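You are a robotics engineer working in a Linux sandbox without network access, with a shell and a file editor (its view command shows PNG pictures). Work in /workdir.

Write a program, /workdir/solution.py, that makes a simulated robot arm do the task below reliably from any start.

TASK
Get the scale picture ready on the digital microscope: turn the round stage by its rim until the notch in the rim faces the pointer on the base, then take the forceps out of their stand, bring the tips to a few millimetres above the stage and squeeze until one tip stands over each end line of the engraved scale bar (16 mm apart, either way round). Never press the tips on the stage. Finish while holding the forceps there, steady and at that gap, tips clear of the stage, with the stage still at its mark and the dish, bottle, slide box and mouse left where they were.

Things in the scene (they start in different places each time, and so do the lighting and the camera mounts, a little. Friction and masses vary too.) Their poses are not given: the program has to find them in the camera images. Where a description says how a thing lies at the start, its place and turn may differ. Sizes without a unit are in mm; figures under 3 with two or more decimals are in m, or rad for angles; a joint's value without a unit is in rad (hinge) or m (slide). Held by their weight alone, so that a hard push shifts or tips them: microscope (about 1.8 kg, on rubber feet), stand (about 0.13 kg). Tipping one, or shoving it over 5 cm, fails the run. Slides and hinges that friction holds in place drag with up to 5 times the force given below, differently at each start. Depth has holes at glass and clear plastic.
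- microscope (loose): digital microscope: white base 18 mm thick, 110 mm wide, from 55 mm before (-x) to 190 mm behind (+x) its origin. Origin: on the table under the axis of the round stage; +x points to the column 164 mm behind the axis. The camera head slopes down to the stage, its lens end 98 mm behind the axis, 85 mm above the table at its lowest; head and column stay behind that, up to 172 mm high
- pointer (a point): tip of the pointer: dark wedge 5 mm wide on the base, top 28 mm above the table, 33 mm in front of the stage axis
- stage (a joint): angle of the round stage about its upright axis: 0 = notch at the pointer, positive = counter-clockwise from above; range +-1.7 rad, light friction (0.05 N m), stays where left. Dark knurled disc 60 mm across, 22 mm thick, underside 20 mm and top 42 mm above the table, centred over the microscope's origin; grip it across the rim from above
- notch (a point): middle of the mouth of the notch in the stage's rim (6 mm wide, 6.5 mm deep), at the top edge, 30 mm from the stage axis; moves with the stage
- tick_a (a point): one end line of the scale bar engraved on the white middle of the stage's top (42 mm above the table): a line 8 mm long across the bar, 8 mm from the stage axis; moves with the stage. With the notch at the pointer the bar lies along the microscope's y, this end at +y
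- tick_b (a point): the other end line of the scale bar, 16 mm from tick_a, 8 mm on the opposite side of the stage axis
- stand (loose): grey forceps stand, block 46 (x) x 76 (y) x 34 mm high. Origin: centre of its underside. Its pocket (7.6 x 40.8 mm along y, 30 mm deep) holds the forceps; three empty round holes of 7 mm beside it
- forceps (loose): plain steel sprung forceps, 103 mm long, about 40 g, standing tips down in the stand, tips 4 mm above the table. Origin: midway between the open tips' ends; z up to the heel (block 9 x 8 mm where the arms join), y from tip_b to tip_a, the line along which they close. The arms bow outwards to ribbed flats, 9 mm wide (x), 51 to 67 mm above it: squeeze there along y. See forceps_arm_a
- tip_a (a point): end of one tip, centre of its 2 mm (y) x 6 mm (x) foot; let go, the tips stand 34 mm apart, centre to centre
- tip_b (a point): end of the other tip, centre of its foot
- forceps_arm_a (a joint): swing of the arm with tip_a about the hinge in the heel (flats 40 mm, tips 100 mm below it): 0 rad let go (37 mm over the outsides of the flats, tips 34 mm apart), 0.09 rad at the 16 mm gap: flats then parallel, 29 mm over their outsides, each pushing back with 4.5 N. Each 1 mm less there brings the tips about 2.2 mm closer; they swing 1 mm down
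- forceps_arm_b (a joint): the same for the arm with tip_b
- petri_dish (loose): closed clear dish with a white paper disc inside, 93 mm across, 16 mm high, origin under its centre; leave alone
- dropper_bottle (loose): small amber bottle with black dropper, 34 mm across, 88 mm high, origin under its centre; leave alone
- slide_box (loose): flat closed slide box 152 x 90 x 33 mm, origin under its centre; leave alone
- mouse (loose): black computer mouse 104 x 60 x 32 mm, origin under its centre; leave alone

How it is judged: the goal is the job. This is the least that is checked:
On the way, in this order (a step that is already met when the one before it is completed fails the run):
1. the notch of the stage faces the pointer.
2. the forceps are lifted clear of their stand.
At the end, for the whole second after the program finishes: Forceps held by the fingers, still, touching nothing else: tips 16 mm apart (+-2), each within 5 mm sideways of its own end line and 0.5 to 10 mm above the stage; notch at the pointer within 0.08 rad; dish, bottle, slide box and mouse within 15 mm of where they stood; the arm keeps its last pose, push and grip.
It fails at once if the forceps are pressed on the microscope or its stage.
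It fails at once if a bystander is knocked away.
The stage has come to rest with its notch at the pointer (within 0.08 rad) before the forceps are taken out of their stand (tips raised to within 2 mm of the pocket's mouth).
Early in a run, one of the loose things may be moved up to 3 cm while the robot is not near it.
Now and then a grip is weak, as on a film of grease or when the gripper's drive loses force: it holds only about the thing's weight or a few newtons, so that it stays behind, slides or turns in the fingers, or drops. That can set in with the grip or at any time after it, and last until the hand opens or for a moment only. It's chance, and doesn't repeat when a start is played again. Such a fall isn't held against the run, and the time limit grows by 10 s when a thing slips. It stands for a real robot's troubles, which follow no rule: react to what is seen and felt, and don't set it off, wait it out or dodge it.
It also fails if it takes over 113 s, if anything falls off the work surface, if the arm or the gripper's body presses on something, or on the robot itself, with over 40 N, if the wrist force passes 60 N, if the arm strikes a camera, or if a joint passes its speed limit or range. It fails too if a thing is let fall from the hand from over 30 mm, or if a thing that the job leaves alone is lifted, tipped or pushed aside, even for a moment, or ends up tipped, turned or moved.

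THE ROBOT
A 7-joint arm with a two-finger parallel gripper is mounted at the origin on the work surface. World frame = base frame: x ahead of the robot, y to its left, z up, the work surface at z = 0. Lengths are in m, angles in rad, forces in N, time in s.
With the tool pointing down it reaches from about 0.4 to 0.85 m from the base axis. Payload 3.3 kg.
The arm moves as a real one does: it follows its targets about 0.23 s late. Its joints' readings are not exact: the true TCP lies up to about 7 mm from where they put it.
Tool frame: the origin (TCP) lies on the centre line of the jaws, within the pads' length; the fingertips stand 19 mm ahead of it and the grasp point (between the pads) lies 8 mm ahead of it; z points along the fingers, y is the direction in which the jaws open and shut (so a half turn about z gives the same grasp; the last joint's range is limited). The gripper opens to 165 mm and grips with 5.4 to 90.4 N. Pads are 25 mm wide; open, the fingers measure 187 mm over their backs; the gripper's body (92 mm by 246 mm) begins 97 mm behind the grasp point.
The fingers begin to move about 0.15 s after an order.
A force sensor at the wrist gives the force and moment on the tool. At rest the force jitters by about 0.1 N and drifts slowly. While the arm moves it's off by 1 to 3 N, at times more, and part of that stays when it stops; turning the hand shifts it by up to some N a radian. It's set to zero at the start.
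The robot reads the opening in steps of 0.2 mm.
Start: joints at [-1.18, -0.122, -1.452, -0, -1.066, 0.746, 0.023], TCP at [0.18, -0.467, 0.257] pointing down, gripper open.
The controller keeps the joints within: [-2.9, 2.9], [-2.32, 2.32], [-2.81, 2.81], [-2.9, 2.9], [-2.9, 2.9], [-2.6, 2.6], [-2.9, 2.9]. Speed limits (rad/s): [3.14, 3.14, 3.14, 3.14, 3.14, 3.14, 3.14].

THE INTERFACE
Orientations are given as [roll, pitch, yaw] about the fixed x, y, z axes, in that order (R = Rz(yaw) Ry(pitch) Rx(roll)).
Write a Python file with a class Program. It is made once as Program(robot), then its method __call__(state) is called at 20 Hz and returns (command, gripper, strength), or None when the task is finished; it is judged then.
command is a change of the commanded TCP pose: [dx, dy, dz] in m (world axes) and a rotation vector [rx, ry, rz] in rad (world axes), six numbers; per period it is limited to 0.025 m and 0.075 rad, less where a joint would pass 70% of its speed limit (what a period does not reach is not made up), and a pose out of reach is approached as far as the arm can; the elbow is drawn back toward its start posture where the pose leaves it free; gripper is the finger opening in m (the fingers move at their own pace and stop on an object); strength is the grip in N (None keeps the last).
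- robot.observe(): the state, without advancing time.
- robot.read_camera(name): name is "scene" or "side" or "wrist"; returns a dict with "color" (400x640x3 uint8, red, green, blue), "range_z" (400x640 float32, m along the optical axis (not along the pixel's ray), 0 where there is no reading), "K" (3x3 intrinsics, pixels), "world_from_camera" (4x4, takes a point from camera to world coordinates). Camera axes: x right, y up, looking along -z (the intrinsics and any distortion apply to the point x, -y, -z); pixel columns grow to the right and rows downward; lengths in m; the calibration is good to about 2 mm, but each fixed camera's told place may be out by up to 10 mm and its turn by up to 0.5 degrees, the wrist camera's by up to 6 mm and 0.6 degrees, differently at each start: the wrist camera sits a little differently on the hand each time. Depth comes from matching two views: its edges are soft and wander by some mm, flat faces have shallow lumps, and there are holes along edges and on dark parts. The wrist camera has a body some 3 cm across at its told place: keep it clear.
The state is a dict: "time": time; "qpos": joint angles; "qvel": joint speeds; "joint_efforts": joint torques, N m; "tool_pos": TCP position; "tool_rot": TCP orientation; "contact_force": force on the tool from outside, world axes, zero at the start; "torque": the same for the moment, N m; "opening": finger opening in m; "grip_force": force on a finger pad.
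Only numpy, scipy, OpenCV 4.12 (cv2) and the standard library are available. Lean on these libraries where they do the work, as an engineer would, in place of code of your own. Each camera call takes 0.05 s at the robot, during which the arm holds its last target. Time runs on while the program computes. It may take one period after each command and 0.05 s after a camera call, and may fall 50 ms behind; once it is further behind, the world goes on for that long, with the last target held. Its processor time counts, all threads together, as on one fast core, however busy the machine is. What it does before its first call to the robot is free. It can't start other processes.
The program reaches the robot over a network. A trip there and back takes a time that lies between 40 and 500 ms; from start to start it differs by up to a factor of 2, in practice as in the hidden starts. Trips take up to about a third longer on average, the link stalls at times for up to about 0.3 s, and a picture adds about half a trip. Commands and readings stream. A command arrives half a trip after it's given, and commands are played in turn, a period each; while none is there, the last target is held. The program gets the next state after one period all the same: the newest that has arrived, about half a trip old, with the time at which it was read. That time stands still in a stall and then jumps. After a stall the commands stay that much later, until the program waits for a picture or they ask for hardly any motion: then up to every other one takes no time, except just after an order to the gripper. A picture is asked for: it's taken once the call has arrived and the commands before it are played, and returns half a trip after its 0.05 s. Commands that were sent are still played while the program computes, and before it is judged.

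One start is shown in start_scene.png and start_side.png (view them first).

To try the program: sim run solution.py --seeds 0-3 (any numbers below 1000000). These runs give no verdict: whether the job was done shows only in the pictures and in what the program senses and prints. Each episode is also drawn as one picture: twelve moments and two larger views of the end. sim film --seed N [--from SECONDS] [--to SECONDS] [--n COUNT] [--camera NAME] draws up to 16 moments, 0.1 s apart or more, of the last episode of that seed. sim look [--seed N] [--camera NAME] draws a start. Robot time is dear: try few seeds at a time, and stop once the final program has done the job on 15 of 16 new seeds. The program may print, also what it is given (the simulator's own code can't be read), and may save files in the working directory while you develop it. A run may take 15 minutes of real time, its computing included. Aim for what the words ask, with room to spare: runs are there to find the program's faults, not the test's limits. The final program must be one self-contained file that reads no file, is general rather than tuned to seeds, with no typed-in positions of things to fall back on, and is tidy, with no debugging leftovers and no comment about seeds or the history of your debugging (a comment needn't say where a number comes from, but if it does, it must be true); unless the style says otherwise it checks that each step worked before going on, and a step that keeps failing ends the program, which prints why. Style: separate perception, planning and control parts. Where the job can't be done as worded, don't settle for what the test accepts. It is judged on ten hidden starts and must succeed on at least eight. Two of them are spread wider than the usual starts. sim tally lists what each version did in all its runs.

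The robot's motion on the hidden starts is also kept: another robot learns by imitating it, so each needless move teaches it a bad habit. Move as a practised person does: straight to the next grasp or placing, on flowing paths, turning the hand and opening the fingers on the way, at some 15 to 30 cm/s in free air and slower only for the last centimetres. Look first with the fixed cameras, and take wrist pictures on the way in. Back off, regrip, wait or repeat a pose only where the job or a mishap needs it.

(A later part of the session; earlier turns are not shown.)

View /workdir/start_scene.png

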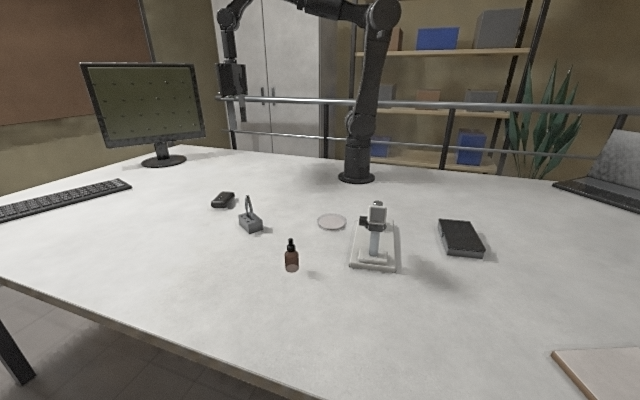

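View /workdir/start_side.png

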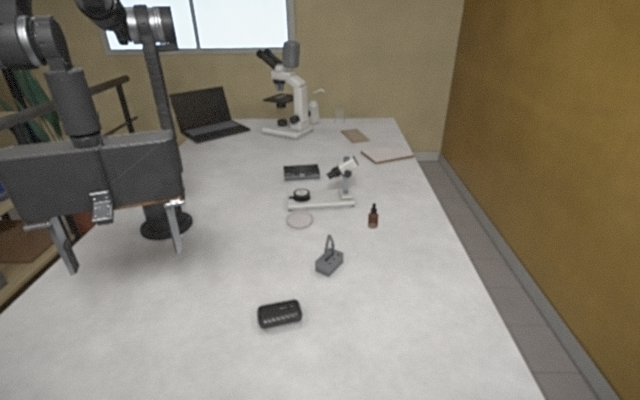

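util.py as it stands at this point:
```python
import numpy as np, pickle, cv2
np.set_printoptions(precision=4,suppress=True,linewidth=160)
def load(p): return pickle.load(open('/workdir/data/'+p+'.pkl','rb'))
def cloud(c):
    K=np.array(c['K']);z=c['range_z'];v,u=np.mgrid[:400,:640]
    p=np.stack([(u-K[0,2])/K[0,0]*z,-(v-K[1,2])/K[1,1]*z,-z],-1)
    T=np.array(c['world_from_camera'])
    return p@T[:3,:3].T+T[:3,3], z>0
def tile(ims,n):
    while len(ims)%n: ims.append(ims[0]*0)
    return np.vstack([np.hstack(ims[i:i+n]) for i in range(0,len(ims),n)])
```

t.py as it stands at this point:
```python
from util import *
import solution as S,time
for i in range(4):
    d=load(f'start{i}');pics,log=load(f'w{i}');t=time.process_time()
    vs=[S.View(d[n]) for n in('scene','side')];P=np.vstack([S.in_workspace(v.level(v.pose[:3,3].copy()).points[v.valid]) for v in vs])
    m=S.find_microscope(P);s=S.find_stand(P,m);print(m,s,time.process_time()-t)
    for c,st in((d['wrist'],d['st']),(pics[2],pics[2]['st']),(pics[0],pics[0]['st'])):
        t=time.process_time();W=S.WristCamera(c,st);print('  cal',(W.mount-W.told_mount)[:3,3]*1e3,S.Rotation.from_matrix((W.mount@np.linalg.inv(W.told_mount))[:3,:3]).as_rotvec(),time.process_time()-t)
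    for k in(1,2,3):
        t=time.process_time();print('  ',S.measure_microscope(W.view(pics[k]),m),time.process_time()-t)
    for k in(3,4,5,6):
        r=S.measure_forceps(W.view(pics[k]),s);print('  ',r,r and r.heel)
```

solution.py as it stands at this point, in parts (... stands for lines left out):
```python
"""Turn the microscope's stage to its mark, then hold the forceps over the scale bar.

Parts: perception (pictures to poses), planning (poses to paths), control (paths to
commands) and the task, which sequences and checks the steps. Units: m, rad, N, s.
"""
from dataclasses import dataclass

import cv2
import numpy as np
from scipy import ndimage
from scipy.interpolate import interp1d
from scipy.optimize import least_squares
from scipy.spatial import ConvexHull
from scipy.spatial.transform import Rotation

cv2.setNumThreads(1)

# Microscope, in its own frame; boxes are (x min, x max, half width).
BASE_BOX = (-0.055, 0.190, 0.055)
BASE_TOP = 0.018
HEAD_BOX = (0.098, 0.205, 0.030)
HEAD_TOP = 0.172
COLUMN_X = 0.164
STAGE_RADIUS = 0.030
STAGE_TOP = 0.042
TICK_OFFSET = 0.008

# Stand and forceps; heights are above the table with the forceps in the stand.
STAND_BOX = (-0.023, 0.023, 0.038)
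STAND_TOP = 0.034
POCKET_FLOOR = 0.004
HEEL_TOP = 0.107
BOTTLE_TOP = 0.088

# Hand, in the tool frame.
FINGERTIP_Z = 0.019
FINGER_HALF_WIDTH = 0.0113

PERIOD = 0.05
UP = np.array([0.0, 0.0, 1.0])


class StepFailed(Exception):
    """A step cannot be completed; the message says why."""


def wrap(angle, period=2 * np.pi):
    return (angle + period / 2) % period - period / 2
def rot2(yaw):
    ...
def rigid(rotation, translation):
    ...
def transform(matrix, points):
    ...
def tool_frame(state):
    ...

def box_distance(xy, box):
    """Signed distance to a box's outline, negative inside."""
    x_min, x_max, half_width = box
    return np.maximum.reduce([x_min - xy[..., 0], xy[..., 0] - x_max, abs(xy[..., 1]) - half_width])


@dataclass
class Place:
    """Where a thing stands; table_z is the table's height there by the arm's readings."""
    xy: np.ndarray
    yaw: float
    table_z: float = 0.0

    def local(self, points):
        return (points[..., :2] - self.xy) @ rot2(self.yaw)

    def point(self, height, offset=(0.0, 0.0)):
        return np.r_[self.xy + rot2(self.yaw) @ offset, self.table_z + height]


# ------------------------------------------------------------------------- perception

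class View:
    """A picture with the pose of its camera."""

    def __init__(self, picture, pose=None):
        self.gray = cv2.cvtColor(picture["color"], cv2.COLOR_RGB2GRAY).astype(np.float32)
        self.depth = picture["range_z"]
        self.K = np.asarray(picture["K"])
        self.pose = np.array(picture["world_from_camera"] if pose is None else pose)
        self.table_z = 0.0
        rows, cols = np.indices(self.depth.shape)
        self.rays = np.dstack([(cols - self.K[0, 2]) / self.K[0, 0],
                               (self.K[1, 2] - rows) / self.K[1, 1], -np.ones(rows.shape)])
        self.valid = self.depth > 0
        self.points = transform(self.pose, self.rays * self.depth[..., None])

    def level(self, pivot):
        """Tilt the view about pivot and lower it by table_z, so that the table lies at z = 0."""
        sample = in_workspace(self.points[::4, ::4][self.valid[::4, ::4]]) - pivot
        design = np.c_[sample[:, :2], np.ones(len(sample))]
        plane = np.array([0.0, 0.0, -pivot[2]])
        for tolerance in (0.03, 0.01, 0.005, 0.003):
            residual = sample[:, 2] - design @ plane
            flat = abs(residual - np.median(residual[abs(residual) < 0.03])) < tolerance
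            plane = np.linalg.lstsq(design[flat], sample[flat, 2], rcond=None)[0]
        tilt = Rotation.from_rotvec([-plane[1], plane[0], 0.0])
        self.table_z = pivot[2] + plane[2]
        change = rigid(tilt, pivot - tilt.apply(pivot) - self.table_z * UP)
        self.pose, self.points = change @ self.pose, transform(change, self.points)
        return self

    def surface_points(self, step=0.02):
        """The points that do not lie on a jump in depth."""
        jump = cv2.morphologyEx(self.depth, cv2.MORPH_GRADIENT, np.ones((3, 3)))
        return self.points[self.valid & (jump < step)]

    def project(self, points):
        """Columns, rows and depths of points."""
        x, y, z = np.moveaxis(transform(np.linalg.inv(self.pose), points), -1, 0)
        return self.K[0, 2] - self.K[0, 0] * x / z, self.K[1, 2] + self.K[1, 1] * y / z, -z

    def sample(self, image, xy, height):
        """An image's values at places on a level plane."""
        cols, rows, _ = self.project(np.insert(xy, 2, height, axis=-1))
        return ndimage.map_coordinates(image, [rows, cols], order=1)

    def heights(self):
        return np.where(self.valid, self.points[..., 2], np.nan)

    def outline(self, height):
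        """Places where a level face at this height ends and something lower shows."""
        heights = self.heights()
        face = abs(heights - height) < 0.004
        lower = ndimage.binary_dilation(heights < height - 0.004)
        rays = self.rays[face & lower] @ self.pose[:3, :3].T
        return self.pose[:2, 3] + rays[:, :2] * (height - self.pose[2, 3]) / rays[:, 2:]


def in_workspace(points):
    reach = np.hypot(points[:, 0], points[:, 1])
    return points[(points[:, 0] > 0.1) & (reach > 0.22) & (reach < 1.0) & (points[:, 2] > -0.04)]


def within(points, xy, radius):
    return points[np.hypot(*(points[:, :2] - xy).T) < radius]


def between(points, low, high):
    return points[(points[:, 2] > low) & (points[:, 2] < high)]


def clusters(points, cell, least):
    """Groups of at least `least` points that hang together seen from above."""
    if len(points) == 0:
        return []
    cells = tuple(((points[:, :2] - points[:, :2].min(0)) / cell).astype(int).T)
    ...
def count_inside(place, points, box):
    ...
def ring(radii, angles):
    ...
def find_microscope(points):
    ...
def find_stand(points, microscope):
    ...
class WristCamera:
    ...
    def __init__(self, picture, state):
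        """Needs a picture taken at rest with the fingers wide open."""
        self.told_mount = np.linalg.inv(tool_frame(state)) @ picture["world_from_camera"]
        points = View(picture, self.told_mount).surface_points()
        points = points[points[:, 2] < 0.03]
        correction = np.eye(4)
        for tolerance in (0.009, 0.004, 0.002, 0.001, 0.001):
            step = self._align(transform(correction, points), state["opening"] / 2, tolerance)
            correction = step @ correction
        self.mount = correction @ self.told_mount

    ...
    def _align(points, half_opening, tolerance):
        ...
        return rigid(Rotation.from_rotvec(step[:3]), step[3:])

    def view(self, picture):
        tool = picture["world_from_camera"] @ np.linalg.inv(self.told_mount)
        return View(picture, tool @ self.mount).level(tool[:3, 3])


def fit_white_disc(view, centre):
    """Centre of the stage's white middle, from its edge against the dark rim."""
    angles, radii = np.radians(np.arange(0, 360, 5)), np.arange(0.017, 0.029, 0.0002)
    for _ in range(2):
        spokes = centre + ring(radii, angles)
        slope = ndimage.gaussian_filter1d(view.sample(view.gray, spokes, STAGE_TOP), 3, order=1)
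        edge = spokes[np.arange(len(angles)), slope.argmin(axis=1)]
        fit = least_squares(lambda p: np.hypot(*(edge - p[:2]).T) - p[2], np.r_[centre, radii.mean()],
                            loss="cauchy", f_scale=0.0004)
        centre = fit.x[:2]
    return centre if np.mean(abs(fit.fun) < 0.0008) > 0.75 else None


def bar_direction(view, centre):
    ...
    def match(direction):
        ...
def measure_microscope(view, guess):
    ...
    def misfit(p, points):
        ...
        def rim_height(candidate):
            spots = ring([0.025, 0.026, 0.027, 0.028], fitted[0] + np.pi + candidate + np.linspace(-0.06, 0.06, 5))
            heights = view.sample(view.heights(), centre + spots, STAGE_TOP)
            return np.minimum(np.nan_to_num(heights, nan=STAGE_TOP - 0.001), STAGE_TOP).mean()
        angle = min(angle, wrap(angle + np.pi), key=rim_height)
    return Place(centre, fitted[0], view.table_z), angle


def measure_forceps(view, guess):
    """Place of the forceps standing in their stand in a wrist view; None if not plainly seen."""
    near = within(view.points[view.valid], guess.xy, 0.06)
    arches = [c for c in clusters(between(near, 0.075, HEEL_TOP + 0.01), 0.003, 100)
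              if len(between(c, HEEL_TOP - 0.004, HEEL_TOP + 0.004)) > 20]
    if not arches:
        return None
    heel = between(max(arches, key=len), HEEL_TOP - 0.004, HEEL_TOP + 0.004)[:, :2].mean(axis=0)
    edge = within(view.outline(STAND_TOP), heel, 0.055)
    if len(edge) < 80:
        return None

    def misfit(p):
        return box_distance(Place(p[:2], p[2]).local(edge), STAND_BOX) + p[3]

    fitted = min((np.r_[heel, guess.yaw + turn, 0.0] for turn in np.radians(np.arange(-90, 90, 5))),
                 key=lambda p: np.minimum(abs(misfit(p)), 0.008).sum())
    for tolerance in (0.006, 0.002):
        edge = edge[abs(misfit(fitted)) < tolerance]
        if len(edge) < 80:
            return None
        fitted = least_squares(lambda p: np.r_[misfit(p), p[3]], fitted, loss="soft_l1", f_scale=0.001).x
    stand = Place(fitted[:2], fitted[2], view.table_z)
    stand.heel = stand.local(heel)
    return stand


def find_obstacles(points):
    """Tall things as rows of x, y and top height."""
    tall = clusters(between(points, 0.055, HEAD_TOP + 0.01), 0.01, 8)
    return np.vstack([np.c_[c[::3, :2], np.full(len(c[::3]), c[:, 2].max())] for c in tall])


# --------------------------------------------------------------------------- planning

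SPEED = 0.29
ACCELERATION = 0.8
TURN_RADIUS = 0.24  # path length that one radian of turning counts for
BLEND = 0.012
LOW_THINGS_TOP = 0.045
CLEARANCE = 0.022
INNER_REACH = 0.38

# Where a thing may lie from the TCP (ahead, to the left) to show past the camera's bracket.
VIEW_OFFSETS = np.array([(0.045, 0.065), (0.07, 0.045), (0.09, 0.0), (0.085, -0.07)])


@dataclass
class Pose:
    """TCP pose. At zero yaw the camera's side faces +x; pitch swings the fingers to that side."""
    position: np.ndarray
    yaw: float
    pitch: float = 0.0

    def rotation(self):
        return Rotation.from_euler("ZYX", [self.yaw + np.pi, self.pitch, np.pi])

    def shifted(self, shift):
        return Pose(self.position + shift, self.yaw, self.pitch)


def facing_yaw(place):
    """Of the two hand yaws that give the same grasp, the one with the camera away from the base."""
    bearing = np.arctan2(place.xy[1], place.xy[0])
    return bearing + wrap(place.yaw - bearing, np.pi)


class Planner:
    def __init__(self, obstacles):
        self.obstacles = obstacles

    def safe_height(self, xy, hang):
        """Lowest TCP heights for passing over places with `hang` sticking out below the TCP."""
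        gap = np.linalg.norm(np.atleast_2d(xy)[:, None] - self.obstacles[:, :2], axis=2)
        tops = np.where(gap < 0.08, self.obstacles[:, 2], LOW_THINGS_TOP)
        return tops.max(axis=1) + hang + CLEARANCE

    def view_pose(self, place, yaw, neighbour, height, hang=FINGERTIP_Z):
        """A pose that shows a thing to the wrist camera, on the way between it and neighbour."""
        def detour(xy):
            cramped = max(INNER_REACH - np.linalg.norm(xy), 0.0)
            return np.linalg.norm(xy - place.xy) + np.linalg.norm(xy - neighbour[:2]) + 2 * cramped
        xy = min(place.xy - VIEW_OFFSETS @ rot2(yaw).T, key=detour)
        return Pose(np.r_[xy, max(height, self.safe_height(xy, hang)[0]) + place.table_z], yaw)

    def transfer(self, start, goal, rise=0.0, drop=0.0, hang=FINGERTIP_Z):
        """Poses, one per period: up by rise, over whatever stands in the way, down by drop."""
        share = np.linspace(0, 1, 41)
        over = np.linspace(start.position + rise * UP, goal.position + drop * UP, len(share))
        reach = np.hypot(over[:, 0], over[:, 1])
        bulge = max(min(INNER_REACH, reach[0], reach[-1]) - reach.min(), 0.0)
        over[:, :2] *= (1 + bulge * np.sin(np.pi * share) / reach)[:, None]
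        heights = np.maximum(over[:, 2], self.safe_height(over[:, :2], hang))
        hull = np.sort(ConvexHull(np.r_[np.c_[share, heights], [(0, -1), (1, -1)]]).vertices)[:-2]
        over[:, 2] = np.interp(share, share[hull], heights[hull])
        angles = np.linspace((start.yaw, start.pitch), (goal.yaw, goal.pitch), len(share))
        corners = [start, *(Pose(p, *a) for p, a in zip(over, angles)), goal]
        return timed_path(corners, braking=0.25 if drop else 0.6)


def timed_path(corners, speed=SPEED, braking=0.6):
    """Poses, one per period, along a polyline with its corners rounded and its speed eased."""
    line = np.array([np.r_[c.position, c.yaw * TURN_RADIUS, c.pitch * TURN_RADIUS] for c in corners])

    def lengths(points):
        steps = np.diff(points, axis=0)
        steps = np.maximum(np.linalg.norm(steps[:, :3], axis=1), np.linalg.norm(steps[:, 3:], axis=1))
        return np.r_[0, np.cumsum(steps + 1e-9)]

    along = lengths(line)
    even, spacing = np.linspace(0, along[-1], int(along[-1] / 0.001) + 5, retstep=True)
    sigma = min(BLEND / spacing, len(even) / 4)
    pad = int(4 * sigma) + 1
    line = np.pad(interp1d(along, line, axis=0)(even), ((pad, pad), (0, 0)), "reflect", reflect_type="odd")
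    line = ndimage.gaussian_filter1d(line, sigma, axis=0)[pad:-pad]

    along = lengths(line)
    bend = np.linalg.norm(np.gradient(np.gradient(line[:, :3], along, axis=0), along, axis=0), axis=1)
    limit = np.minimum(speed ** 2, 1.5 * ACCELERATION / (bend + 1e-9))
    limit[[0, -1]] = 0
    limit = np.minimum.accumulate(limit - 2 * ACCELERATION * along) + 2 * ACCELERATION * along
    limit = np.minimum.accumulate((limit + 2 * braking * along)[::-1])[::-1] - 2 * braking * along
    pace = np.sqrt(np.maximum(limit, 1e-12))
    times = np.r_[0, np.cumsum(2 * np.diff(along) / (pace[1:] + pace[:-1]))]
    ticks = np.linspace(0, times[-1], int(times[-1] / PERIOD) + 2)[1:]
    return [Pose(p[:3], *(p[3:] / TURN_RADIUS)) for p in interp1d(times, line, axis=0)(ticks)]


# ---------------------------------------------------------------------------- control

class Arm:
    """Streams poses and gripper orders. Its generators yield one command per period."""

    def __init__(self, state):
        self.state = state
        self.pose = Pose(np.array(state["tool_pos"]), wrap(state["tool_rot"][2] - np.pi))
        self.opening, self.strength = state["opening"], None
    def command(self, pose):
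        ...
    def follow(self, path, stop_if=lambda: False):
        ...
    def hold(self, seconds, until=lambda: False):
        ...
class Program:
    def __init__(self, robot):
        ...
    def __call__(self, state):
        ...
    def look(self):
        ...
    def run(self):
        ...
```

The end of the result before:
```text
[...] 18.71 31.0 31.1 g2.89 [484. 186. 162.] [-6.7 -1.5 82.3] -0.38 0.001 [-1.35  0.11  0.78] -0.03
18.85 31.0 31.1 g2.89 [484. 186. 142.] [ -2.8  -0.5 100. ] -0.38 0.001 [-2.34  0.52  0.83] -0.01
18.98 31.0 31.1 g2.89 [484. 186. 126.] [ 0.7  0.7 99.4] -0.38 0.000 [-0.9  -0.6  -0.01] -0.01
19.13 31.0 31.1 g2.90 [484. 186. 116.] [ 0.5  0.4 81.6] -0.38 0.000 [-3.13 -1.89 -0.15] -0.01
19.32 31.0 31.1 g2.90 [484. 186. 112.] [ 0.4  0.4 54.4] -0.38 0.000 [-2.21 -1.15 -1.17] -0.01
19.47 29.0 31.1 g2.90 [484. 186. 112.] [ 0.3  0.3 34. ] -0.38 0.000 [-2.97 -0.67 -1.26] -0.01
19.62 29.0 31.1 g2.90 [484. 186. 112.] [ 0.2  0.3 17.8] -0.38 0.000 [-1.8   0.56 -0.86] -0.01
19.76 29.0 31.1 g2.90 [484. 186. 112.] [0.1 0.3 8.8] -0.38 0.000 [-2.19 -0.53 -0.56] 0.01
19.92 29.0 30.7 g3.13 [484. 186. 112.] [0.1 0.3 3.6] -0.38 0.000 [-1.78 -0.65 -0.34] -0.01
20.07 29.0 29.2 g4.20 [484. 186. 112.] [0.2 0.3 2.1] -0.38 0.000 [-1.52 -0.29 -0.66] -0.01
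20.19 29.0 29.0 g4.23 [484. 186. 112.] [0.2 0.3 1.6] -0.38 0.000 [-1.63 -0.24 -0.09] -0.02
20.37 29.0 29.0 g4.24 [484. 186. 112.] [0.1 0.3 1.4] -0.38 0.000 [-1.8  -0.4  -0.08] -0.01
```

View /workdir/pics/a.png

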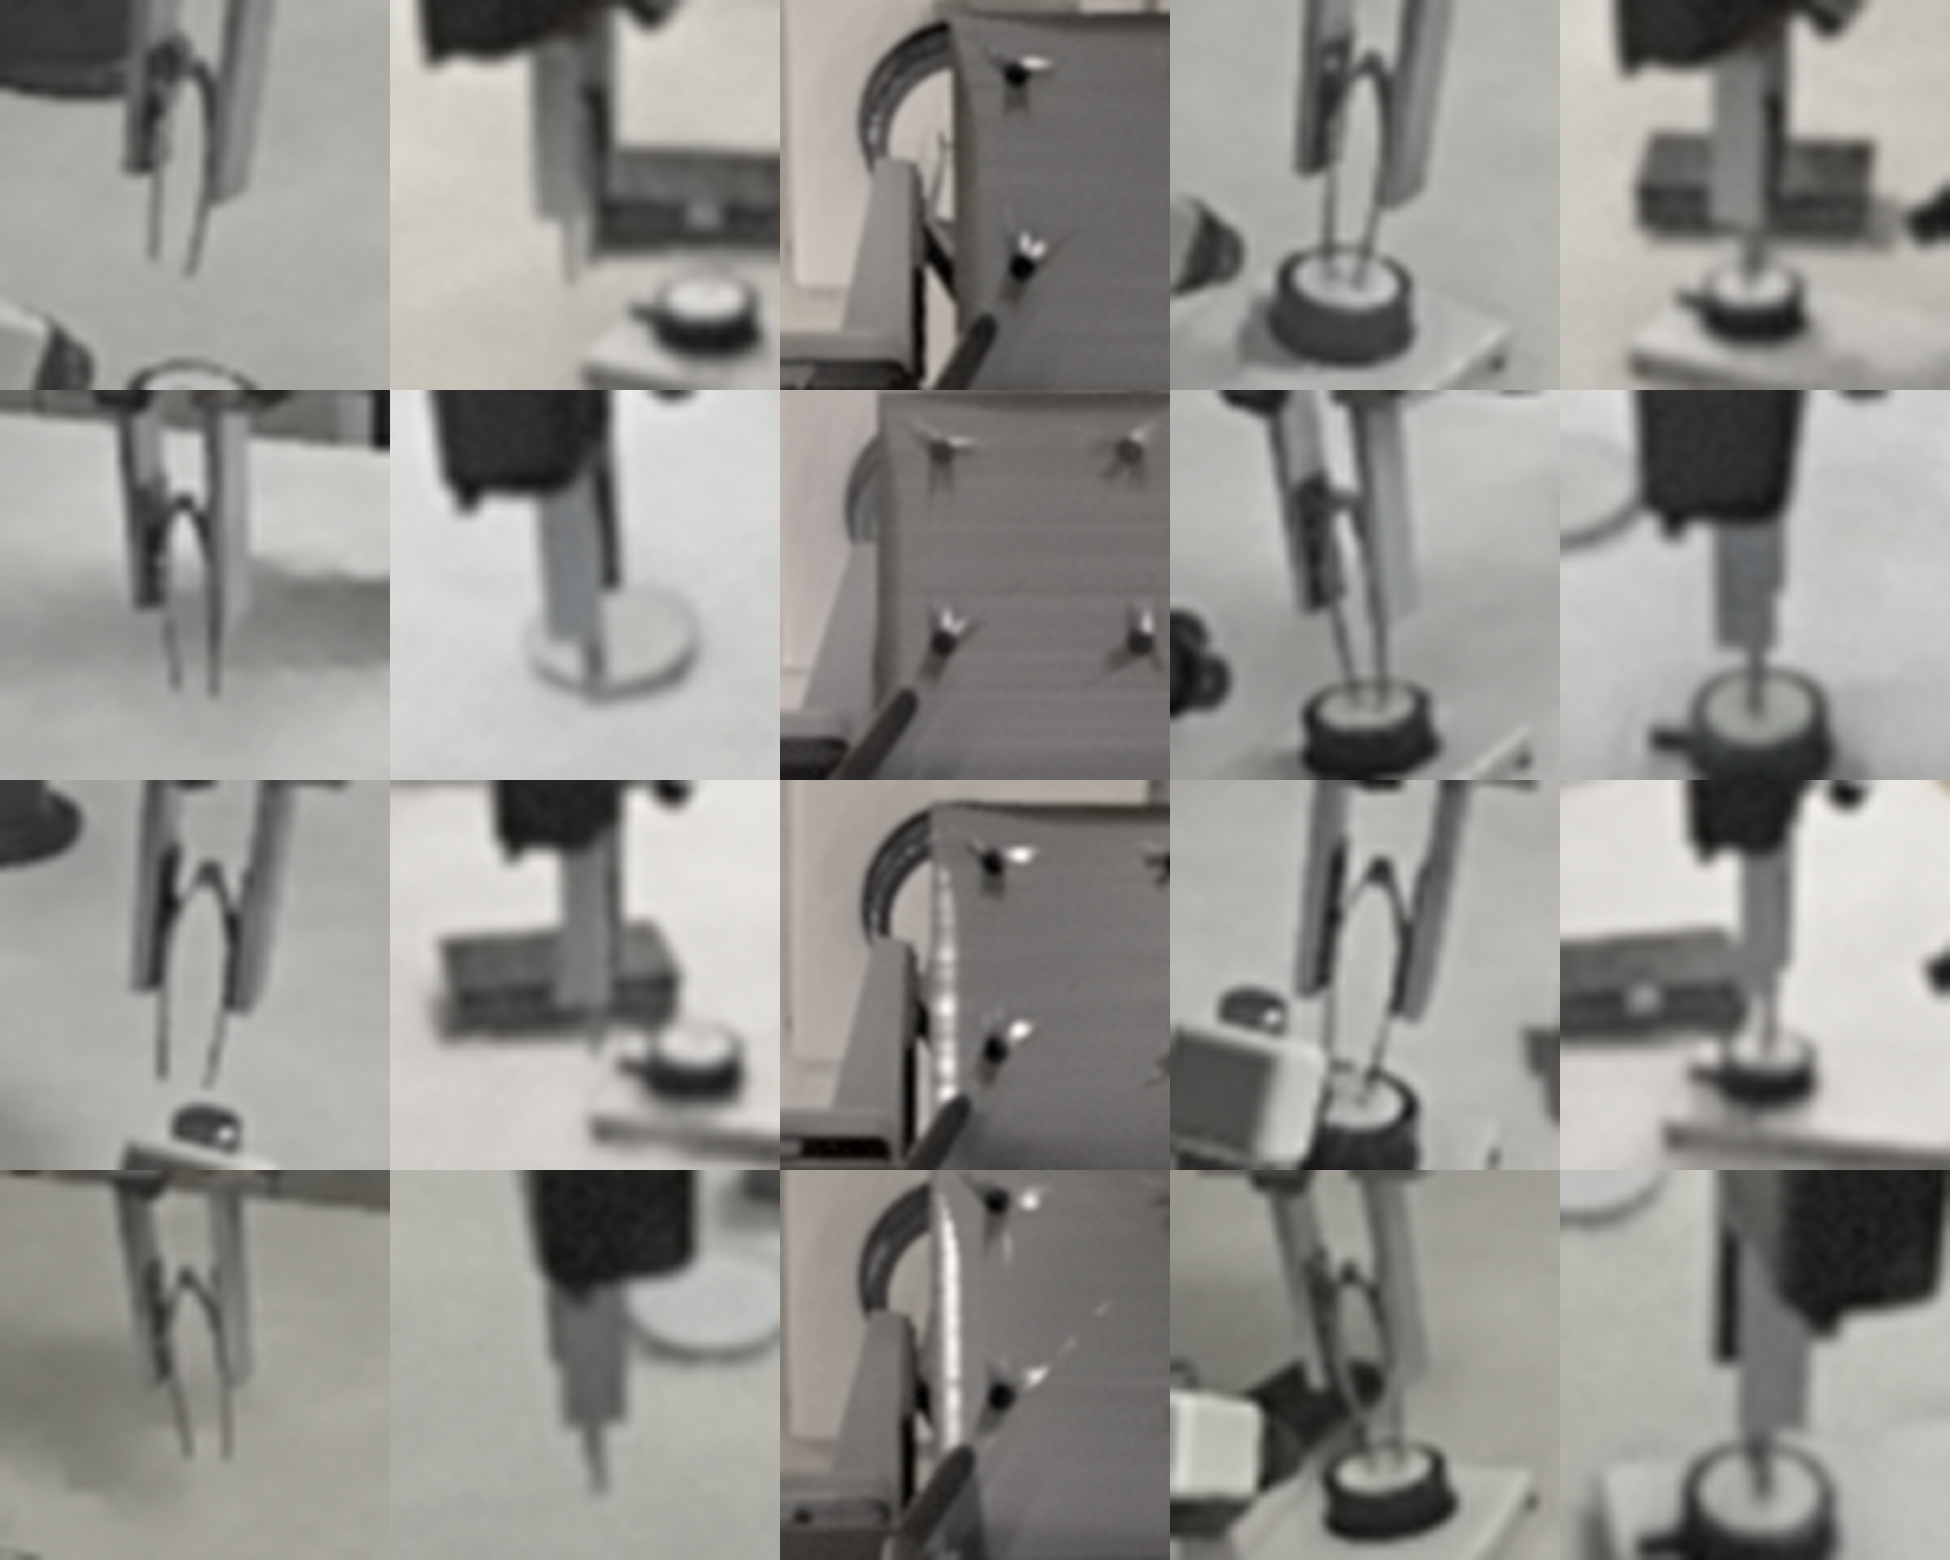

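```bash
cd /workdir; cp solution.py v1.py; python3 - <<'E'
from util import *
for i in range(4):
    pics,log=load(f'r{i}');print([(round(c['st']['opening']*1e3,2),round(c['st']['grip_force'],3)) for c in pics[-6:]])
s=open('solution.py').read()
s=s[:s.index("        h=.064\n")]+'''        yield from arm.follow(pl.transfer(arm.pose,Pose(s.point(.07),facing_yaw(s)),drop=.06))
        for tip in (.052,.055,.057,.059,.062,.065,.068,.071):
            g=Pose(s.point(tip+.019-.0013),facing_yaw(s))
            yield from arm.follow(timed_path([arm.pose,g]))
            yield from arm.hold(.2)
            arm.opening,arm.strength=.0305,20
            yield from arm.hold(.4)
            yield from arm.follow(timed_path([g,g.shifted(.01*UP)]))
            yield from arm.hold(.9)
            print(tip,arm.state['opening'],arm.state['grip_force'],end=' | ')
            arm.opening=.029
            yield from arm.hold(.9)
            print(arm.state['opening'],arm.state['grip_force'])
            yield from arm.follow(timed_path([arm.pose,g]))
            arm.opening=.045
            yield from arm.hold(.3)
'''
open('cal.py','w').write(s)
E
sim run cal.py --seeds 4-5
```

```text
[(31.06, 2.895), (31.06, 2.895), (31.06, 2.895), (29.02, 4.238), (29.02, 4.238), (29.02, 4.238)]
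[(31.06, 2.892), (31.06, 2.892), (31.06, 2.892), (29.02, 4.253), (29.02, 4.253), (29.02, 4.253)]
[(31.06, 2.878), (31.06, 2.878), (31.06, 2.878), (29.02, 4.104), (29.02, 4.104), (29.02, 4.104)]
[(31.06, 2.885), (31.06, 2.885), (31.06, 2.885), (29.02, 4.247), (29.02, 4.247), (29.02, 4.247)]
seed 4: ran (44.62 s, 0.17 s of it while the program computed)
  peaks (forces smoothed over 0.04 s; joint_speed as a share of its limit): {'wrist_N': 6.01, 'joint_speed': 0.39}
  printed:
    Place(xy=array([0.54133687, 0.12174942]), yaw=np.float64(-0.15707963267948966), table_z=0.0) Place(xy=array([ 0.61396743, -0.21819017]), yaw=np.float64(-0.10471975511965978), table_z=0.0)
    Place(xy=array([0.55671991, 0.12034799]), yaw=np.float64(-0.19873898716363247), table_z=np.float64(0.0029585639650545753)) 1.046969003632877
    Place(xy=array([0.55638379, 0.12117104]), yaw=np.float64(-0.2005598603199494), table_z=np.float64(0.0028892093746488157)) -0.005388991415381517
    Place(xy=array([ 0.61613382, -0.20474722]), yaw=np.float64(-0.1231763275834417), table_z=np.float64(0.003107974991159751)) [-0.00035706  0.00018012]
    0.052 0.030504 3.1246868893504143 | 0.029016 4.199318066239357
    0.055 0.030504 3.123624175786972 | 0.029016 4.176296442747116
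    0.057 0.030504 3.1258762255311012 | 0.029016 4.198503792285919
    0.059 0.030504 3.2103323936462402 | 0.029016 4.314010217785835
    0.062 0.030504 3.3402762562036514 | 0.029016 4.526071920990944
    0.065 0.030504 3.5116028040647507 | 0.029202 4.751886427402496
    0.068 0.030504 3.67408387362957 | 0.029202 4.951363652944565
    0.071 0.030504 3.7887834012508392 | 0.029202 5.03382571041584
seed 5: ran (43.58 s, 0.19 s of it while the program computed)
  peaks (forces smoothed over 0.04 s; joint_speed as a share of its limit): {'wrist_N': 7.07, 'joint_speed': 0.31}
  printed:
    Place(xy=array([ 0.53108427, -0.26180438]), yaw=np.float64(-0.3665191429188092), table_z=0.0) Place(xy=array([0.49105314, 0.29700649]), yaw=np.float64(-0.5235987755982988), table_z=0.0)
    Place(xy=array([ 0.5324247 , -0.25308502]), yaw=np.float64(-0.3164216730658814), table_z=np.float64(0.005276659451913315)) 1.1751236650470913
    Place(xy=array([ 0.53263395, -0.25082706]), yaw=np.float64(-0.3193124148657778), table_z=np.float64(0.0053670736858433266)) 0.015625125018764452
    Place(xy=array([0.48656737, 0.30034871]), yaw=np.float64(-0.4529154603150802), table_z=np.float64(0.005238123707168363)) [0.00027431 0.00022358]
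    0.052 0.030504 3.1566419452428818 | 0.029016 4.433531016111374
    0.055 0.030504 3.1846197322010994 | 0.029016 4.459466859698296
    0.057 0.030504 3.4065986797213554 | 0.029202 4.574317708611488
    0.059 0.030504 3.383817784488201 | 0.029202 4.629254266619682
    0.062 0.030504 3.55948805809021 | 0.029202 4.785016626119614
    0.065 0.030504 3.6741049960255623 | 0.029202 4.911862090229988
    0.068 0.030504 3.792871981859207 | 0.029202 5.038506165146828
    0.071 0.030504 4.006472526662037 | 0.029016 5.283570150932064
seed 4 drawn, picture: /workdir/pics/film_22_4.png
seed 5 drawn, picture: /workdir/pics/film_22_5.png
2 run
```

```bash
cd /workdir; python3 - <<'E'
s=open('v1.py').read()
def rep(a,b):
    global s
    assert s.count(a)==1,a
    s=s.replace(a,b)
def cut(a,b,new):
    global s
    i=s.index(a);j=s.index(b,i) if b else len(s);s=s[:i]+new+s[j:]
rep("HEAD_BOX = (0.098, 0.205, 0.030)\n","")
rep("HEEL_TOP = 0.107\nBOTTLE_TOP = 0.088\n","""FLATS_BOTTOM = 0.055
HEEL_TOP = 0.107
FORCEPS_LENGTH = 0.103
FORCEPS_WIDTH = 0.038
TIPS_TO_FLATS = 0.059
BOTTLE_TOP = 0.088
""")
rep("FINGER_HALF_WIDTH = 0.0113\n","FINGER_HALF_WIDTH = 0.0113\nFINGER_THICKNESS = 0.011\nPAD_HALF_WIDTH = 0.0125\nBODY_BOX = (-0.060, 0.046, 0.123)\nBODY_Z = -0.089\n")
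rep("def __init__(self, picture, pose=None):","def __init__(self, picture, pose=None, depth_scale=1.0):")
rep('self.depth = picture["range_z"]','self.depth = picture["range_z"] * np.float32(depth_scale)')
cut("        points = View(picture, self.told_mount)","def fit_white_disc",'''        self.mount, self.depth_scale = self.told_mount, 1.0
        points = View(picture, np.eye(4)).surface_points()
        points = points[transform(self.mount, points)[:, 2] < 0.03]
        for tolerance in (0.009, 0.004, 0.002, 0.001, 0.001):
            self._align(points, state["opening"] / 2, tolerance)

    def _align(self, seen, half_opening, tolerance):
        """One point-to-plane step; the planes are averages of measurements on wrist pictures."""
        points = transform(self.mount, seen * self.depth_scale)
        x, y, z = points.T
        body = (abs(y) > 0.025) & (abs(y) < 0.08) & (z < -0.12)
        bracket = (abs(y) < 0.006) & (abs(x + 0.047) < 0.008)
        faces = [(body, (-0.0263, 0, -0.13), (1, 0, -0.0225)),  # selection, origin, normal
                 (bracket, (-0.047, 0, -0.1161), (0.4458, 0, 1))]
        for side in (1, -1):
            pad = (abs(x) < 0.007) & (abs(z + 0.015) < 0.025)
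            flank = (abs(side * y - half_opening - 0.007) < 0.003) & (abs(z + 0.03) < 0.04)
            faces += [(pad, (0, side * (half_opening + 0.0003), 0), (0, 1, 0)),
                      (flank, (-FINGER_HALF_WIDTH, 0, 0), (1, 0, 0))]
        rows, errors = [0.003 * np.eye(7)], [np.zeros(7)]
        for selection, origin, normal in faces:
            error = (points[selection] - origin) @ normal
            face, error = points[selection][abs(error) < tolerance], error[abs(error) < tolerance]
            weight = 1 / np.sqrt(len(face) + 200)
            rows.append(weight * np.c_[np.cross(face, normal), np.tile(normal, (len(face), 1)),
                                       (face - self.mount[:3, 3]) @ normal])
            errors.append(weight * error)
        step = -np.linalg.lstsq(np.vstack(rows), np.concatenate(errors), rcond=None)[0]
        self.mount = rigid(Rotation.from_rotvec(step[:3]), step[3:6]) @ self.mount
        self.depth_scale *= 1 + step[6]

    def view(self, picture):
        tool = picture["world_from_camera"] @ np.linalg.inv(self.told_mount)
        return View(picture, tool @ self.mount, self.depth_scale).level(tool[:3, 3])


''')
rep("def measure_forceps(","def measure_standing_forceps(")
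cut("    stand = Place(fitted[:2]","# -------------------------------------------------------------------------"+"-- planning",'''    return Place(fitted[:2], fitted[2], view.table_z)


def measure_lying_forceps(view):
    """Place of fallen forceps (origin under the flats, x to the tips); None if not plainly seen."""
    heights = cv2.medianBlur(np.where(view.valid, view.points[..., 2], 0).astype(np.float32), 3)
    support = ndimage.grey_opening(heights, 15)
    thin = view.valid & (abs(view.points[..., 2] - support - 0.008) < 0.0045) & (support < 0.04)
    for part in clusters(np.c_[view.points[thin], support[thin]], 0.003, 100):
        centre, size, degrees = cv2.minAreaRect((1000 * part[:, :2]).astype(np.float32))
        if abs(max(size) / 1000 - FORCEPS_LENGTH) > 0.012 or abs(min(size) / 1000 - FORCEPS_WIDTH) > 0.008:
            continue
        place = Place(np.array(centre) / 1000, np.radians(degrees + 90 * (size[1] > size[0])))
        along, across = place.local(part).T
        if abs(across[along > 0.035]).mean() < abs(across[along < -0.035]).mean():
            place.yaw += np.pi

        def misfit(p):
            """Distance from the arms' centre lines."""
            x, y = Place(place.point(0, (0, p[0]))[:2], p[1]).local(part).T
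            return abs(y) - np.interp(x, [-0.0485, -0.036, -0.0155, 0.0005, 0.0515],
                                      [0.002, 0.009, 0.0168, 0.018, 0.017])

        shift, yaw = least_squares(misfit, [0.0, place.yaw], loss="soft_l1", f_scale=0.001).x
        place = Place(place.point(0, (0, shift))[:2], yaw)
        heel = np.percentile(place.local(part)[:, 0], 0.5)
        flats = place.point(0, (heel + FORCEPS_LENGTH - TIPS_TO_FLATS, 0))
        return Place(flats[:2], yaw, view.table_z + max(np.median(part[:, 3]), 0.0))
    return None


def find_tall_bystanders(points, microscope, stand):
    """Where things of about the bottle's height stand."""
    points = between(points, 0.055, BOTTLE_TOP + 0.01)
    points = points[(box_distance(microscope.local(points), BASE_BOX) > 0.01)
                    & (box_distance(stand.local(points), STAND_BOX) > 0.02)]
    return [np.median(part[:, :2], axis=0) for part in clusters(points, 0.01, 12)]


''')
rep("BLEND = 0.012\n","BLEND = 0.018\n")
rep("INNER_REACH = 0.38\n","BERTH = 0.11  # nearer than this to a tall thing, the hand passes above it\nINNER_REACH = 0.38\n")
cut("def facing_yaw","    def view_pose",'''@dataclass
class Grasp:
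    """A way to hold the forceps."""
    pose: Pose  # where they are picked up
    tips: np.ndarray  # midpoint of the tips in the tool frame
    opening: float  # for carrying
    pitch: float = 0.0  # of the hand over the stage
    upright: bool = True

    @property
    def hang(self):
        """How far the forceps can reach below the TCP."""
        return np.linalg.norm(self.tips)

    def hover_pose(self, microscope, stage_angle, slide):
        """The pose that puts the tips over the ends of the scale bar."""
        pose = Pose(microscope.point(STAGE_TOP + HOVER), microscope.yaw + stage_angle, self.pitch)
        pose.yaw = facing_yaw(microscope) + stage_angle
        return pose.shifted(-pose.rotation().apply(self.tips * (1 + slide / self.hang)))


def facing_yaw(place):
    """Of the two hand yaws that give the same grasp, the one with the camera away from the base."""
    bearing = np.arctan2(place.xy[1], place.xy[0])
    return bearing + wrap(place.yaw - bearing, np.pi)


def plan_turn(microscope, angle):
    """Grip and release poses, evenly about the microscope's axis so the hand clears its head."""
    position = microscope.point(RIM_GRIP_HEIGHT + FINGERTIP_Z)
    half = (angle + np.sign(angle) * TURN_PLAY) / 2
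    return Pose(position, facing_yaw(microscope) + half), Pose(position, facing_yaw(microscope) - half)


def plan_standing_grasp(stand):
    height = FLATS_BOTTOM - OVERLAP + FINGERTIP_Z
    return Grasp(Pose(stand.point(height), facing_yaw(stand)), (height - POCKET_FLOOR) * UP, CARRY_OPENING)


def plan_lying_grasp(forceps, microscope, surroundings):
    """Grip the flats with the pads' corners, leaning over the heel so the tips can be turned down."""
    yaw = facing_yaw(forceps)
    side = np.sign(np.cos(yaw - forceps.yaw))
    surroundings = between(surroundings, forceps.table_z - microscope.table_z + 0.014, HEAD_TOP + 0.01)
    for lean in (0.7, 0.55, 0.4, 0.25):
        pose = Pose(forceps.point(0.0015), yaw, side * lean)
        pose = pose.shifted(-pose.rotation().apply([side * PAD_HALF_WIDTH, 0, FINGERTIP_Z]))
        if wrist_in_reach(pose) and hand_is_clear(pose, surroundings + microscope.table_z * UP):
            tips = pose.rotation().inv().apply(forceps.point(0.0045, (TIPS_TO_FLATS, 0)) - pose.position)
            return Grasp(pose, tips, GAP_OPENING, -side * 0.33, upright=False)
    return None


def wrist_in_reach(pose):
    wrist = pose.position - pose.rotation().apply(0.4 * UP)
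    return 0.32 < np.hypot(wrist[0], wrist[1]) < 0.83


def hand_is_clear(pose, points):
    local = pose.rotation().inv().apply(points - pose.position)
    fingers = (-PAD_HALF_WIDTH, PAD_HALF_WIDTH, LYING_OPENING / 2 + FINGER_THICKNESS)
    hit = (box_distance(local, fingers) < 0.003) & (local[:, 2] < FINGERTIP_Z + 0.003)
    hit |= (box_distance(local, BODY_BOX) < 0.01) & (local[:, 2] < BODY_Z + 0.005)
    return np.count_nonzero(hit) < 5


class Planner:
    """Paths through free air, over the tall things."""

    def __init__(self, bystanders):
        self.tall = {"bystanders": [(*xy, BOTTLE_TOP) for xy in bystanders]}

    def note_microscope(self, place):
        self.tall["head"] = [(*place.point(0, (x, 0))[:2], HEAD_TOP) for x in (0.135, 0.165, 0.195)]

    def note_stand(self, place, filled):
        self.tall["forceps"] = [(*place.xy, HEEL_TOP)] if filled else []

    def safe_height(self, xy, hang):
        """Lowest TCP heights for passing over places with `hang` sticking out below the TCP."""
        tall = np.array([row for rows in self.tall.values() for row in rows])
        gap = np.linalg.norm(np.atleast_2d(xy)[:, None] - tall[:, :2], axis=2)
        return np.where(gap < BERTH, tall[:, 2], LOW_THINGS_TOP).max(axis=1) + hang + CLEARANCE

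''')
rep("""microscope.yaw + stage_angle, self.pitch)
        pose.yaw = facing_yaw(microscope) + stage_angle
""","facing_yaw(microscope) + stage_angle, self.pitch)\n")
rep("# Where a thing may lie",'''RIM_GRIP_HEIGHT = 0.029  # of the fingertips, just above the pointer
TURN_PLAY = 0.012  # the stage turns this much less than the hand
OVERLAP = 0.001  # of the fingertips past the lower end of the flats
HOVER = 0.005

RIM_OPENING = 0.095
STANDING_OPENING = 0.076
LYING_OPENING = 0.052
CARRY_OPENING = 0.0305
GAP_OPENING = 0.0289  # tips 16 mm apart, allowing for the give of the pads

# Where a thing may lie''')
cut("class Arm:",None,'''REST_OFFSET = 0.0013  # the arm settles this far above its first reading plus the commands
BLOCKED_FORCE = 18.0

# Pad force at CARRY_OPENING with the whole flats on the pads, and its rise per metre that
# they slide out past the fingertips (the spring's lever shortens). Both were measured.
CARRY_FORCE = 3.125
FORCE_PER_SLIDE = 47.0


class Arm:
    """Streams poses and gripper orders. Its generators yield one command per period."""

    def __init__(self, state):
        self.recent = deque([state], maxlen=3)
        self.pose = Pose(state["tool_pos"] + REST_OFFSET * UP, wrap(state["tool_rot"][2] - np.pi))
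        self.opening, self.strength = state["opening"], 25.0

    @property
    def state(self):
        return self.recent[-1]

    @property
    def grip_force(self):
        return np.median([state["grip_force"] for state in self.recent])

    def arrived(self):
        return np.linalg.norm(self.state["tool_pos"] - self.pose.position) < 0.002

    def blocked(self):
        return np.linalg.norm(self.state["contact_force"]) > BLOCKED_FORCE

    def fingers_arrived(self):
        return abs(self.state["opening"] - self.opening) < 0.0005

    def hand_empty(self):
        return self.grip_force < 0.05 and self.state["opening"] < CARRY_OPENING + 0.002

    def forceps_slide(self):
        """How far upright forceps have slid out of the fingers, felt at CARRY_OPENING."""
        excess = self.grip_force - CARRY_FORCE
        return OVERLAP + excess / FORCE_PER_SLIDE if excess > 0.07 else 0.0

    def command(self, pose):
        turn = (pose.rotation() * self.pose.rotation().inv()).as_rotvec()
        change, self.pose = np.r_[pose.position - self.pose.position, turn], pose
        return change, self.opening, self.strength

    def follow(self, path, stop_if=lambda: False):
        """Follow a path; False if stop_if cut it short."""
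        for pose in path:
            if stop_if():
                return False
            yield self.command(pose)
        return True

    def hold(self, seconds, until=lambda: False):
        """Stay put for at most this long; True if the condition came about."""
        return not (yield from self.follow([self.pose] * round(seconds / PERIOD), until))

    def rise(self, height):
        yield from self.follow(timed_path([self.pose, self.pose.shifted(height * UP)]))


# ------------------------------------------------------------------------------- task

ATTEMPTS = 4
NOTCH_SET = 0.04  # the stage is turned until it is this close to its mark
NOTCH_KEPT = 0.065  # and counts as disturbed if later seen further off than this


class Program:
    def __init__(self, robot):
        self.robot = robot
        self.arm = self.wrist = self.planner = self.scene_points = None
        self.microscope = self.stage_angle = self.stand = None
        self.dropped_at = None
        self.steps = self.run()

    def __call__(self, state):
        self.arm = self.arm or Arm(state)
        self.arm.recent.append(state)
        try:
            return next(self.steps, None)
        except StepFailed as reason:
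            print(f"Giving up: {reason}")
            return None

    def report(self, message):
        print(f"{self.arm.state['time']:.1f} s: {message}")

    def run(self):
        self.survey()
        self.arm.opening = RIM_OPENING
        yield from self.inspect_microscope(facing_yaw(self.microscope), self.arm.pose.position)
        for _ in range(ATTEMPTS):
            yield from self.set_stage()
            grasp = yield from self.locate_forceps()
            if not (yield from self.grip_forceps(grasp)):
                continue
            if (yield from self.carry(grasp)) and (yield from self.present(grasp)):
                self.report(f"holding the forceps over the scale bar, notch {self.stage_angle:+.3f} rad off")
                return
            yield from self.free_hand(grasp)
        raise StepFailed("the forceps could not be held over the scale bar")

    def look(self):
        return self.wrist.view(self.robot.read_camera("wrist"))

    def survey(self):
        """Find the things roughly with the fixed cameras and calibrate the wrist camera."""
        for _ in range(ATTEMPTS):
            views = [View(self.robot.read_camera(name)) for name in ("scene", "side")]
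            points = np.vstack([in_workspace(v.level(v.pose[:3, 3]).points[v.valid]) for v in views])
            self.microscope = find_microscope(points)
            self.stand = self.microscope and find_stand(points, self.microscope)
            if self.stand:
                break
        else:
            raise StepFailed("the fixed cameras do not show both the microscope and the forceps")
        self.scene_points = points
        self.wrist = WristCamera(self.robot.read_camera("wrist"), self.robot.observe())
        self.planner = Planner(find_tall_bystanders(points, self.microscope, self.stand))
        self.planner.note_microscope(self.microscope)
        self.planner.note_stand(self.stand, filled=True)

    def inspect_microscope(self, yaw, neighbour, rise=0.0, hang=FINGERTIP_Z, stop_if=lambda: False):
        """Measure the microscope from close by, or else from further off; False if stopped."""
        arm, planner = self.arm, self.planner
        close = planner.view_pose(self.microscope, yaw, neighbour, 0.095, hang)
        for pose in [close, *planner.wide_view_poses(self.microscope, yaw, hang)]:
            if not (yield from arm.follow(planner.transfer(arm.pose, pose, rise, hang=hang), stop_if)):
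                return False
            seen, rise = measure_microscope(self.look(), self.microscope), 0.0
            if seen:
                self.microscope, self.stage_angle = seen
                planner.note_microscope(self.microscope)
                return True
        raise StepFailed("the wrist camera does not show the stage")

    def set_stage(self):
        """Turn the stage until the notch is seen at the pointer."""
        arm, turns = self.arm, 0
        while abs(self.stage_angle) > NOTCH_SET:
            if turns == ATTEMPTS:
                raise StepFailed("the stage does not turn to its mark")
            if turns:
                self.report(f"the notch is still {self.stage_angle:+.3f} rad off; turning again")
            turns += 1
            grip, release = plan_turn(self.microscope, self.stage_angle)
            arm.opening = RIM_OPENING
            if (yield from arm.follow(self.planner.transfer(arm.pose, grip, drop=0.04), arm.blocked)):
                arm.opening = 2 * STAGE_RADIUS - 0.01
                if (yield from arm.hold(2.0, self.rim_held)):
                    yield from arm.follow(timed_path([grip, release], speed=0.24, braking=0.4))
                    yield from arm.hold(0.2)
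                arm.opening = STANDING_OPENING
                yield from arm.hold(0.15)
            yield from self.inspect_microscope(arm.pose.yaw, self.stand.xy, rise=0.04)

    def rim_held(self):
        return self.arm.grip_force > 3 and abs(self.arm.state["opening"] - 2 * STAGE_RADIUS) < 0.004

    def locate_forceps(self):
        """Approach the forceps, in their stand or where they fell, and plan the grasp."""
        arm, planner = self.arm, self.planner
        arm.opening, yaw = STANDING_OPENING, facing_yaw(self.stand)
        poses = [planner.view_pose(self.stand, yaw, arm.pose.position, 0.14),
                 *planner.wide_view_poses(self.stand, yaw)]
        if self.dropped_at:
            poses = planner.wide_view_poses(self.dropped_at, self.dropped_at.yaw) + poses
        for pose in poses:
            yield from arm.follow(planner.transfer(arm.pose, pose))
            view = self.look()
            if stand := measure_standing_forceps(view, self.stand):
                self.stand = stand
                planner.note_stand(stand, filled=True)
                return plan_standing_grasp(stand)
            if lying := measure_lying_forceps(view):
                below_hand = between(view.surface_points(), 0.0, pose.position[2] - 0.04)
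                grasp = plan_lying_grasp(lying, self.microscope, np.vstack([below_hand, self.tall_points()]))
                if grasp is None:
                    raise StepFailed("there is no room for the hand where the forceps fell")
                arm.opening = LYING_OPENING
                return grasp
        raise StepFailed("the forceps are neither in their stand nor lying flat in sight")

    def tall_points(self):
        """The fixed cameras' points on tall things other than the forceps."""
        points = between(self.scene_points, 0.055, HEAD_TOP + 0.01)
        return points[box_distance(self.stand.local(points), STAND_BOX) > 0.035]

    def grip_forceps(self, grasp):
        """Close on the flats; True once their spring is felt at the carrying opening."""
        arm, wide = self.arm, self.arm.opening
        if (yield from arm.follow(self.planner.transfer(arm.pose, grasp.pose, drop=0.06), arm.blocked)):
            arm.opening = grasp.opening
            if (yield from arm.hold(2.0, lambda: arm.fingers_arrived() and arm.grip_force > 2)):
                self.planner.note_stand(self.stand, filled=False)
                return True
        self.report("no proper grip on the forceps; trying again")
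        arm.opening = wide
        yield from arm.hold(0.3)
        yield from arm.rise(0.06)
        return False

    def carry(self, grasp):
        """Lift the forceps out and bring them near the stage; True if all is well there."""
        near = yield from self.inspect_microscope(facing_yaw(self.microscope), grasp.pose.position,
                                                  rise=0.08, hang=grasp.hang, stop_if=self.arm.hand_empty)
        return near and abs(self.stage_angle) < NOTCH_KEPT

    def present(self, grasp):
        """Lower the tips over the scale bar and squeeze; True if the hold is then steady."""
        arm = self.arm
        felt_slide = arm.forceps_slide if grasp.upright else lambda: 0.0

        def weak():
            return arm.grip_force < 0.9 * CARRY_FORCE or not arm.fingers_arrived()

        def slipping():
            return weak() or abs(felt_slide() - slide) > 0.002

        for _ in range(ATTEMPTS):
            if not (yield from arm.hold(0.5, lambda: not weak())):
                return False
            if slide := felt_slide():
                self.report(f"the forceps have slid {1000 * slide:.0f} mm; allowing for it")
            goal = grasp.hover_pose(self.microscope, self.stage_angle, slide)
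            path = self.planner.transfer(arm.pose, goal, drop=0.015, hang=grasp.hang + slide)
            if (yield from arm.follow(path, slipping)):
                if not (yield from arm.hold(2.5, lambda: arm.arrived() or slipping())):
                    raise StepFailed("the arm does not reach the pose over the stage")
                if not slipping():
                    break
            yield from arm.rise(0.02)
        else:
            return False

        arm.opening = GAP_OPENING
        yield from arm.hold(2.0, arm.fingers_arrived)
        yield from arm.hold(0.3)
        force = arm.grip_force
        return not (yield from arm.hold(0.4, lambda: weak() or abs(arm.grip_force - force) > 0.15))

    def free_hand(self, grasp):
        """Put the forceps back where they were picked up, or note where they were lost."""
        arm = self.arm
        if not arm.hand_empty():
            self.report("putting the forceps back to start afresh")
            path = self.planner.transfer(arm.pose, grasp.pose.shifted(0.002 * UP), 0.02, 0.08, grasp.hang + 0.015)
            if (yield from arm.follow(path, arm.hand_empty)):
                yield from arm.hold(2.0, arm.arrived)
                arm.opening = LYING_OPENING
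                yield from arm.hold(0.3)
                yield from arm.rise(0.06)
                self.planner.note_stand(self.stand, filled=grasp.upright)
                return
        self.report("the forceps slipped out of the fingers; looking for them")
        xy = arm.recent[0]["tool_pos"][:2]
        at_stand = np.linalg.norm(xy - self.stand.xy) < 0.02
        self.dropped_at = None if at_stand else Place(xy, arm.pose.yaw, self.stand.table_z)
        self.planner.note_stand(self.stand, filled=True)
''')
rep("    def transfer(self",'''    def wide_view_poses(self, place, yaw, hang=FINGERTIP_Z):
        """Higher poses to either side, which between them show all round a place."""
        spots = place.xy - np.array([(0.08, 0.08), (0.11, -0.08)]) @ rot2(yaw).T
        spots *= np.maximum(INNER_REACH / np.linalg.norm(spots, axis=1, keepdims=True), 1.0)
        return [Pose(np.r_[xy, max(0.16, self.safe_height(xy, hang)[0])], yaw) for xy in spots]

    def transfer(self''')
rep("from dataclasses","from collections import deque\nfrom dataclasses")
open('solution.py','w').write(s)
E
cat > t.py <<'E'
from util import *
import solution as S,sys
ls=S.least_squares;rad=[]
def spy(f,x,**k):
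    r=ls(f,x,**k)
    if k.get('loss')=='cauchy': rad.append(r.x[2])
    return r
S.least_squares=spy
for n in sys.argv[1:]:
    pics,log=load(n)
    vs=[S.View(c) for c in pics[:2]];P=np.vstack([S.in_workspace(v.level(v.pose[:3,3]).points[v.valid]) for v in vs])
    m=S.find_microscope(P);s=S.find_stand(P,m);W=S.WristCamera(pics[2],pics[2]['st'])
    print(n,f'scale {W.depth_scale:.4f} z0 {W.view(pics[2]).table_z*1e3:.1f}',m.xy,s.xy,f'{s.yaw:.2f}',S.find_tall_bystanders(P,m,s))
    for c in pics[3:]:
        if c['name']!='wrist':continue
        v=W.view(c)
        if np.linalg.norm(c['cmd'][:2]-m.xy)<np.linalg.norm(c['cmd'][:2]-s.xy):
            r=S.measure_microscope(v,m);print('   M',r and f"{r[0].xy*1e3} yaw {r[0].yaw:.3f} a {r[1]:.3f} z {v.table_z*1e3:.1f} r {rad[-1]*1e3:.2f}",f"g {c['st']['grip_force']:.2f}")
        else:
            r=S.measure_standing_forceps(v,s);print('   S',r and f'{r.xy*1e3} {r.yaw:.2f} z {v.table_z*1e3:.1f}')
E
python3 t.py r0 r1 r2 r3
```

```text
r0 scale 0.9993 z0 4.6 [0.4867 0.1914] [ 0.5244 -0.0676] 0.73 [array([0.3718, 0.8909]), array([0.6198, 0.0226])]
   M [481.4747 202.4798] yaw -0.384 a 0.475 z 4.2 r 22.86 g 0.00
   M [481.3306 203.1231] yaw -0.386 a 0.009 z 4.3 r 22.97 g 0.00
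   S [528.6801 -61.6599] 0.75 z 4.1
   M [483.9508 185.5238] yaw -0.387 a 0.006 z 4.2 r 23.01 g 2.90
   M None g 4.24
r1 scale 1.0017 z0 4.2 [ 0.4929 -0.1916] [0.5336 0.3377] -0.42 [array([0.377 , 0.8861]), array([0.632 , 0.0201])]
   M [ 488.3257 -184.1922] yaw -0.090 a 1.036 z 4.2 r 22.87 g 0.00
   M [ 487.8297 -182.7636] yaw -0.092 a 0.023 z 4.0 r 22.84 g 0.00
   S [526.9896 340.0593] -0.33 z 4.3
   M [ 510.8368 -193.6007] yaw -0.091 a 0.014 z 3.9 r 22.83 g 2.89
   M None g 4.25
r2 scale 0.9982 z0 4.2 [0.5017 0.2663] [ 0.541 -0.195] -0.42 [array([0.3687, 0.8933]), array([0.6889, 0.0052])]
   M [511.6033 273.6927] yaw -0.166 a 0.944 z 4.1 r 22.85 g 0.00
   M [510.862  274.2758] yaw -0.166 a 0.020 z 4.2 r 23.03 g 0.00
   S [ 546.5524 -192.3077] -0.45 z 4.2
   M [511.056  274.0061] yaw -0.169 a 0.022 z 4.2 r 23.00 g 2.88
   M None g 4.10
r3 scale 1.0027 z0 4.6 [ 0.52   -0.2762] [0.4956 0.1329] -0.31 [array([0.3721, 0.9035]), array([0.665 , 0.0316])]
   M [ 517.4153 -281.1149] yaw 0.248 a 0.886 z 4.6 r 22.93 g 0.00
   M [ 516.9978 -279.9594] yaw 0.243 a 0.015 z 4.4 r 23.01 g 0.00
   S [489.826  126.6479] -0.26 z 4.2
   M [ 538.009 -288.778] yaw 0.246 a 0.009 z 4.4 r 22.99 g 2.88
   M None g 4.25
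```

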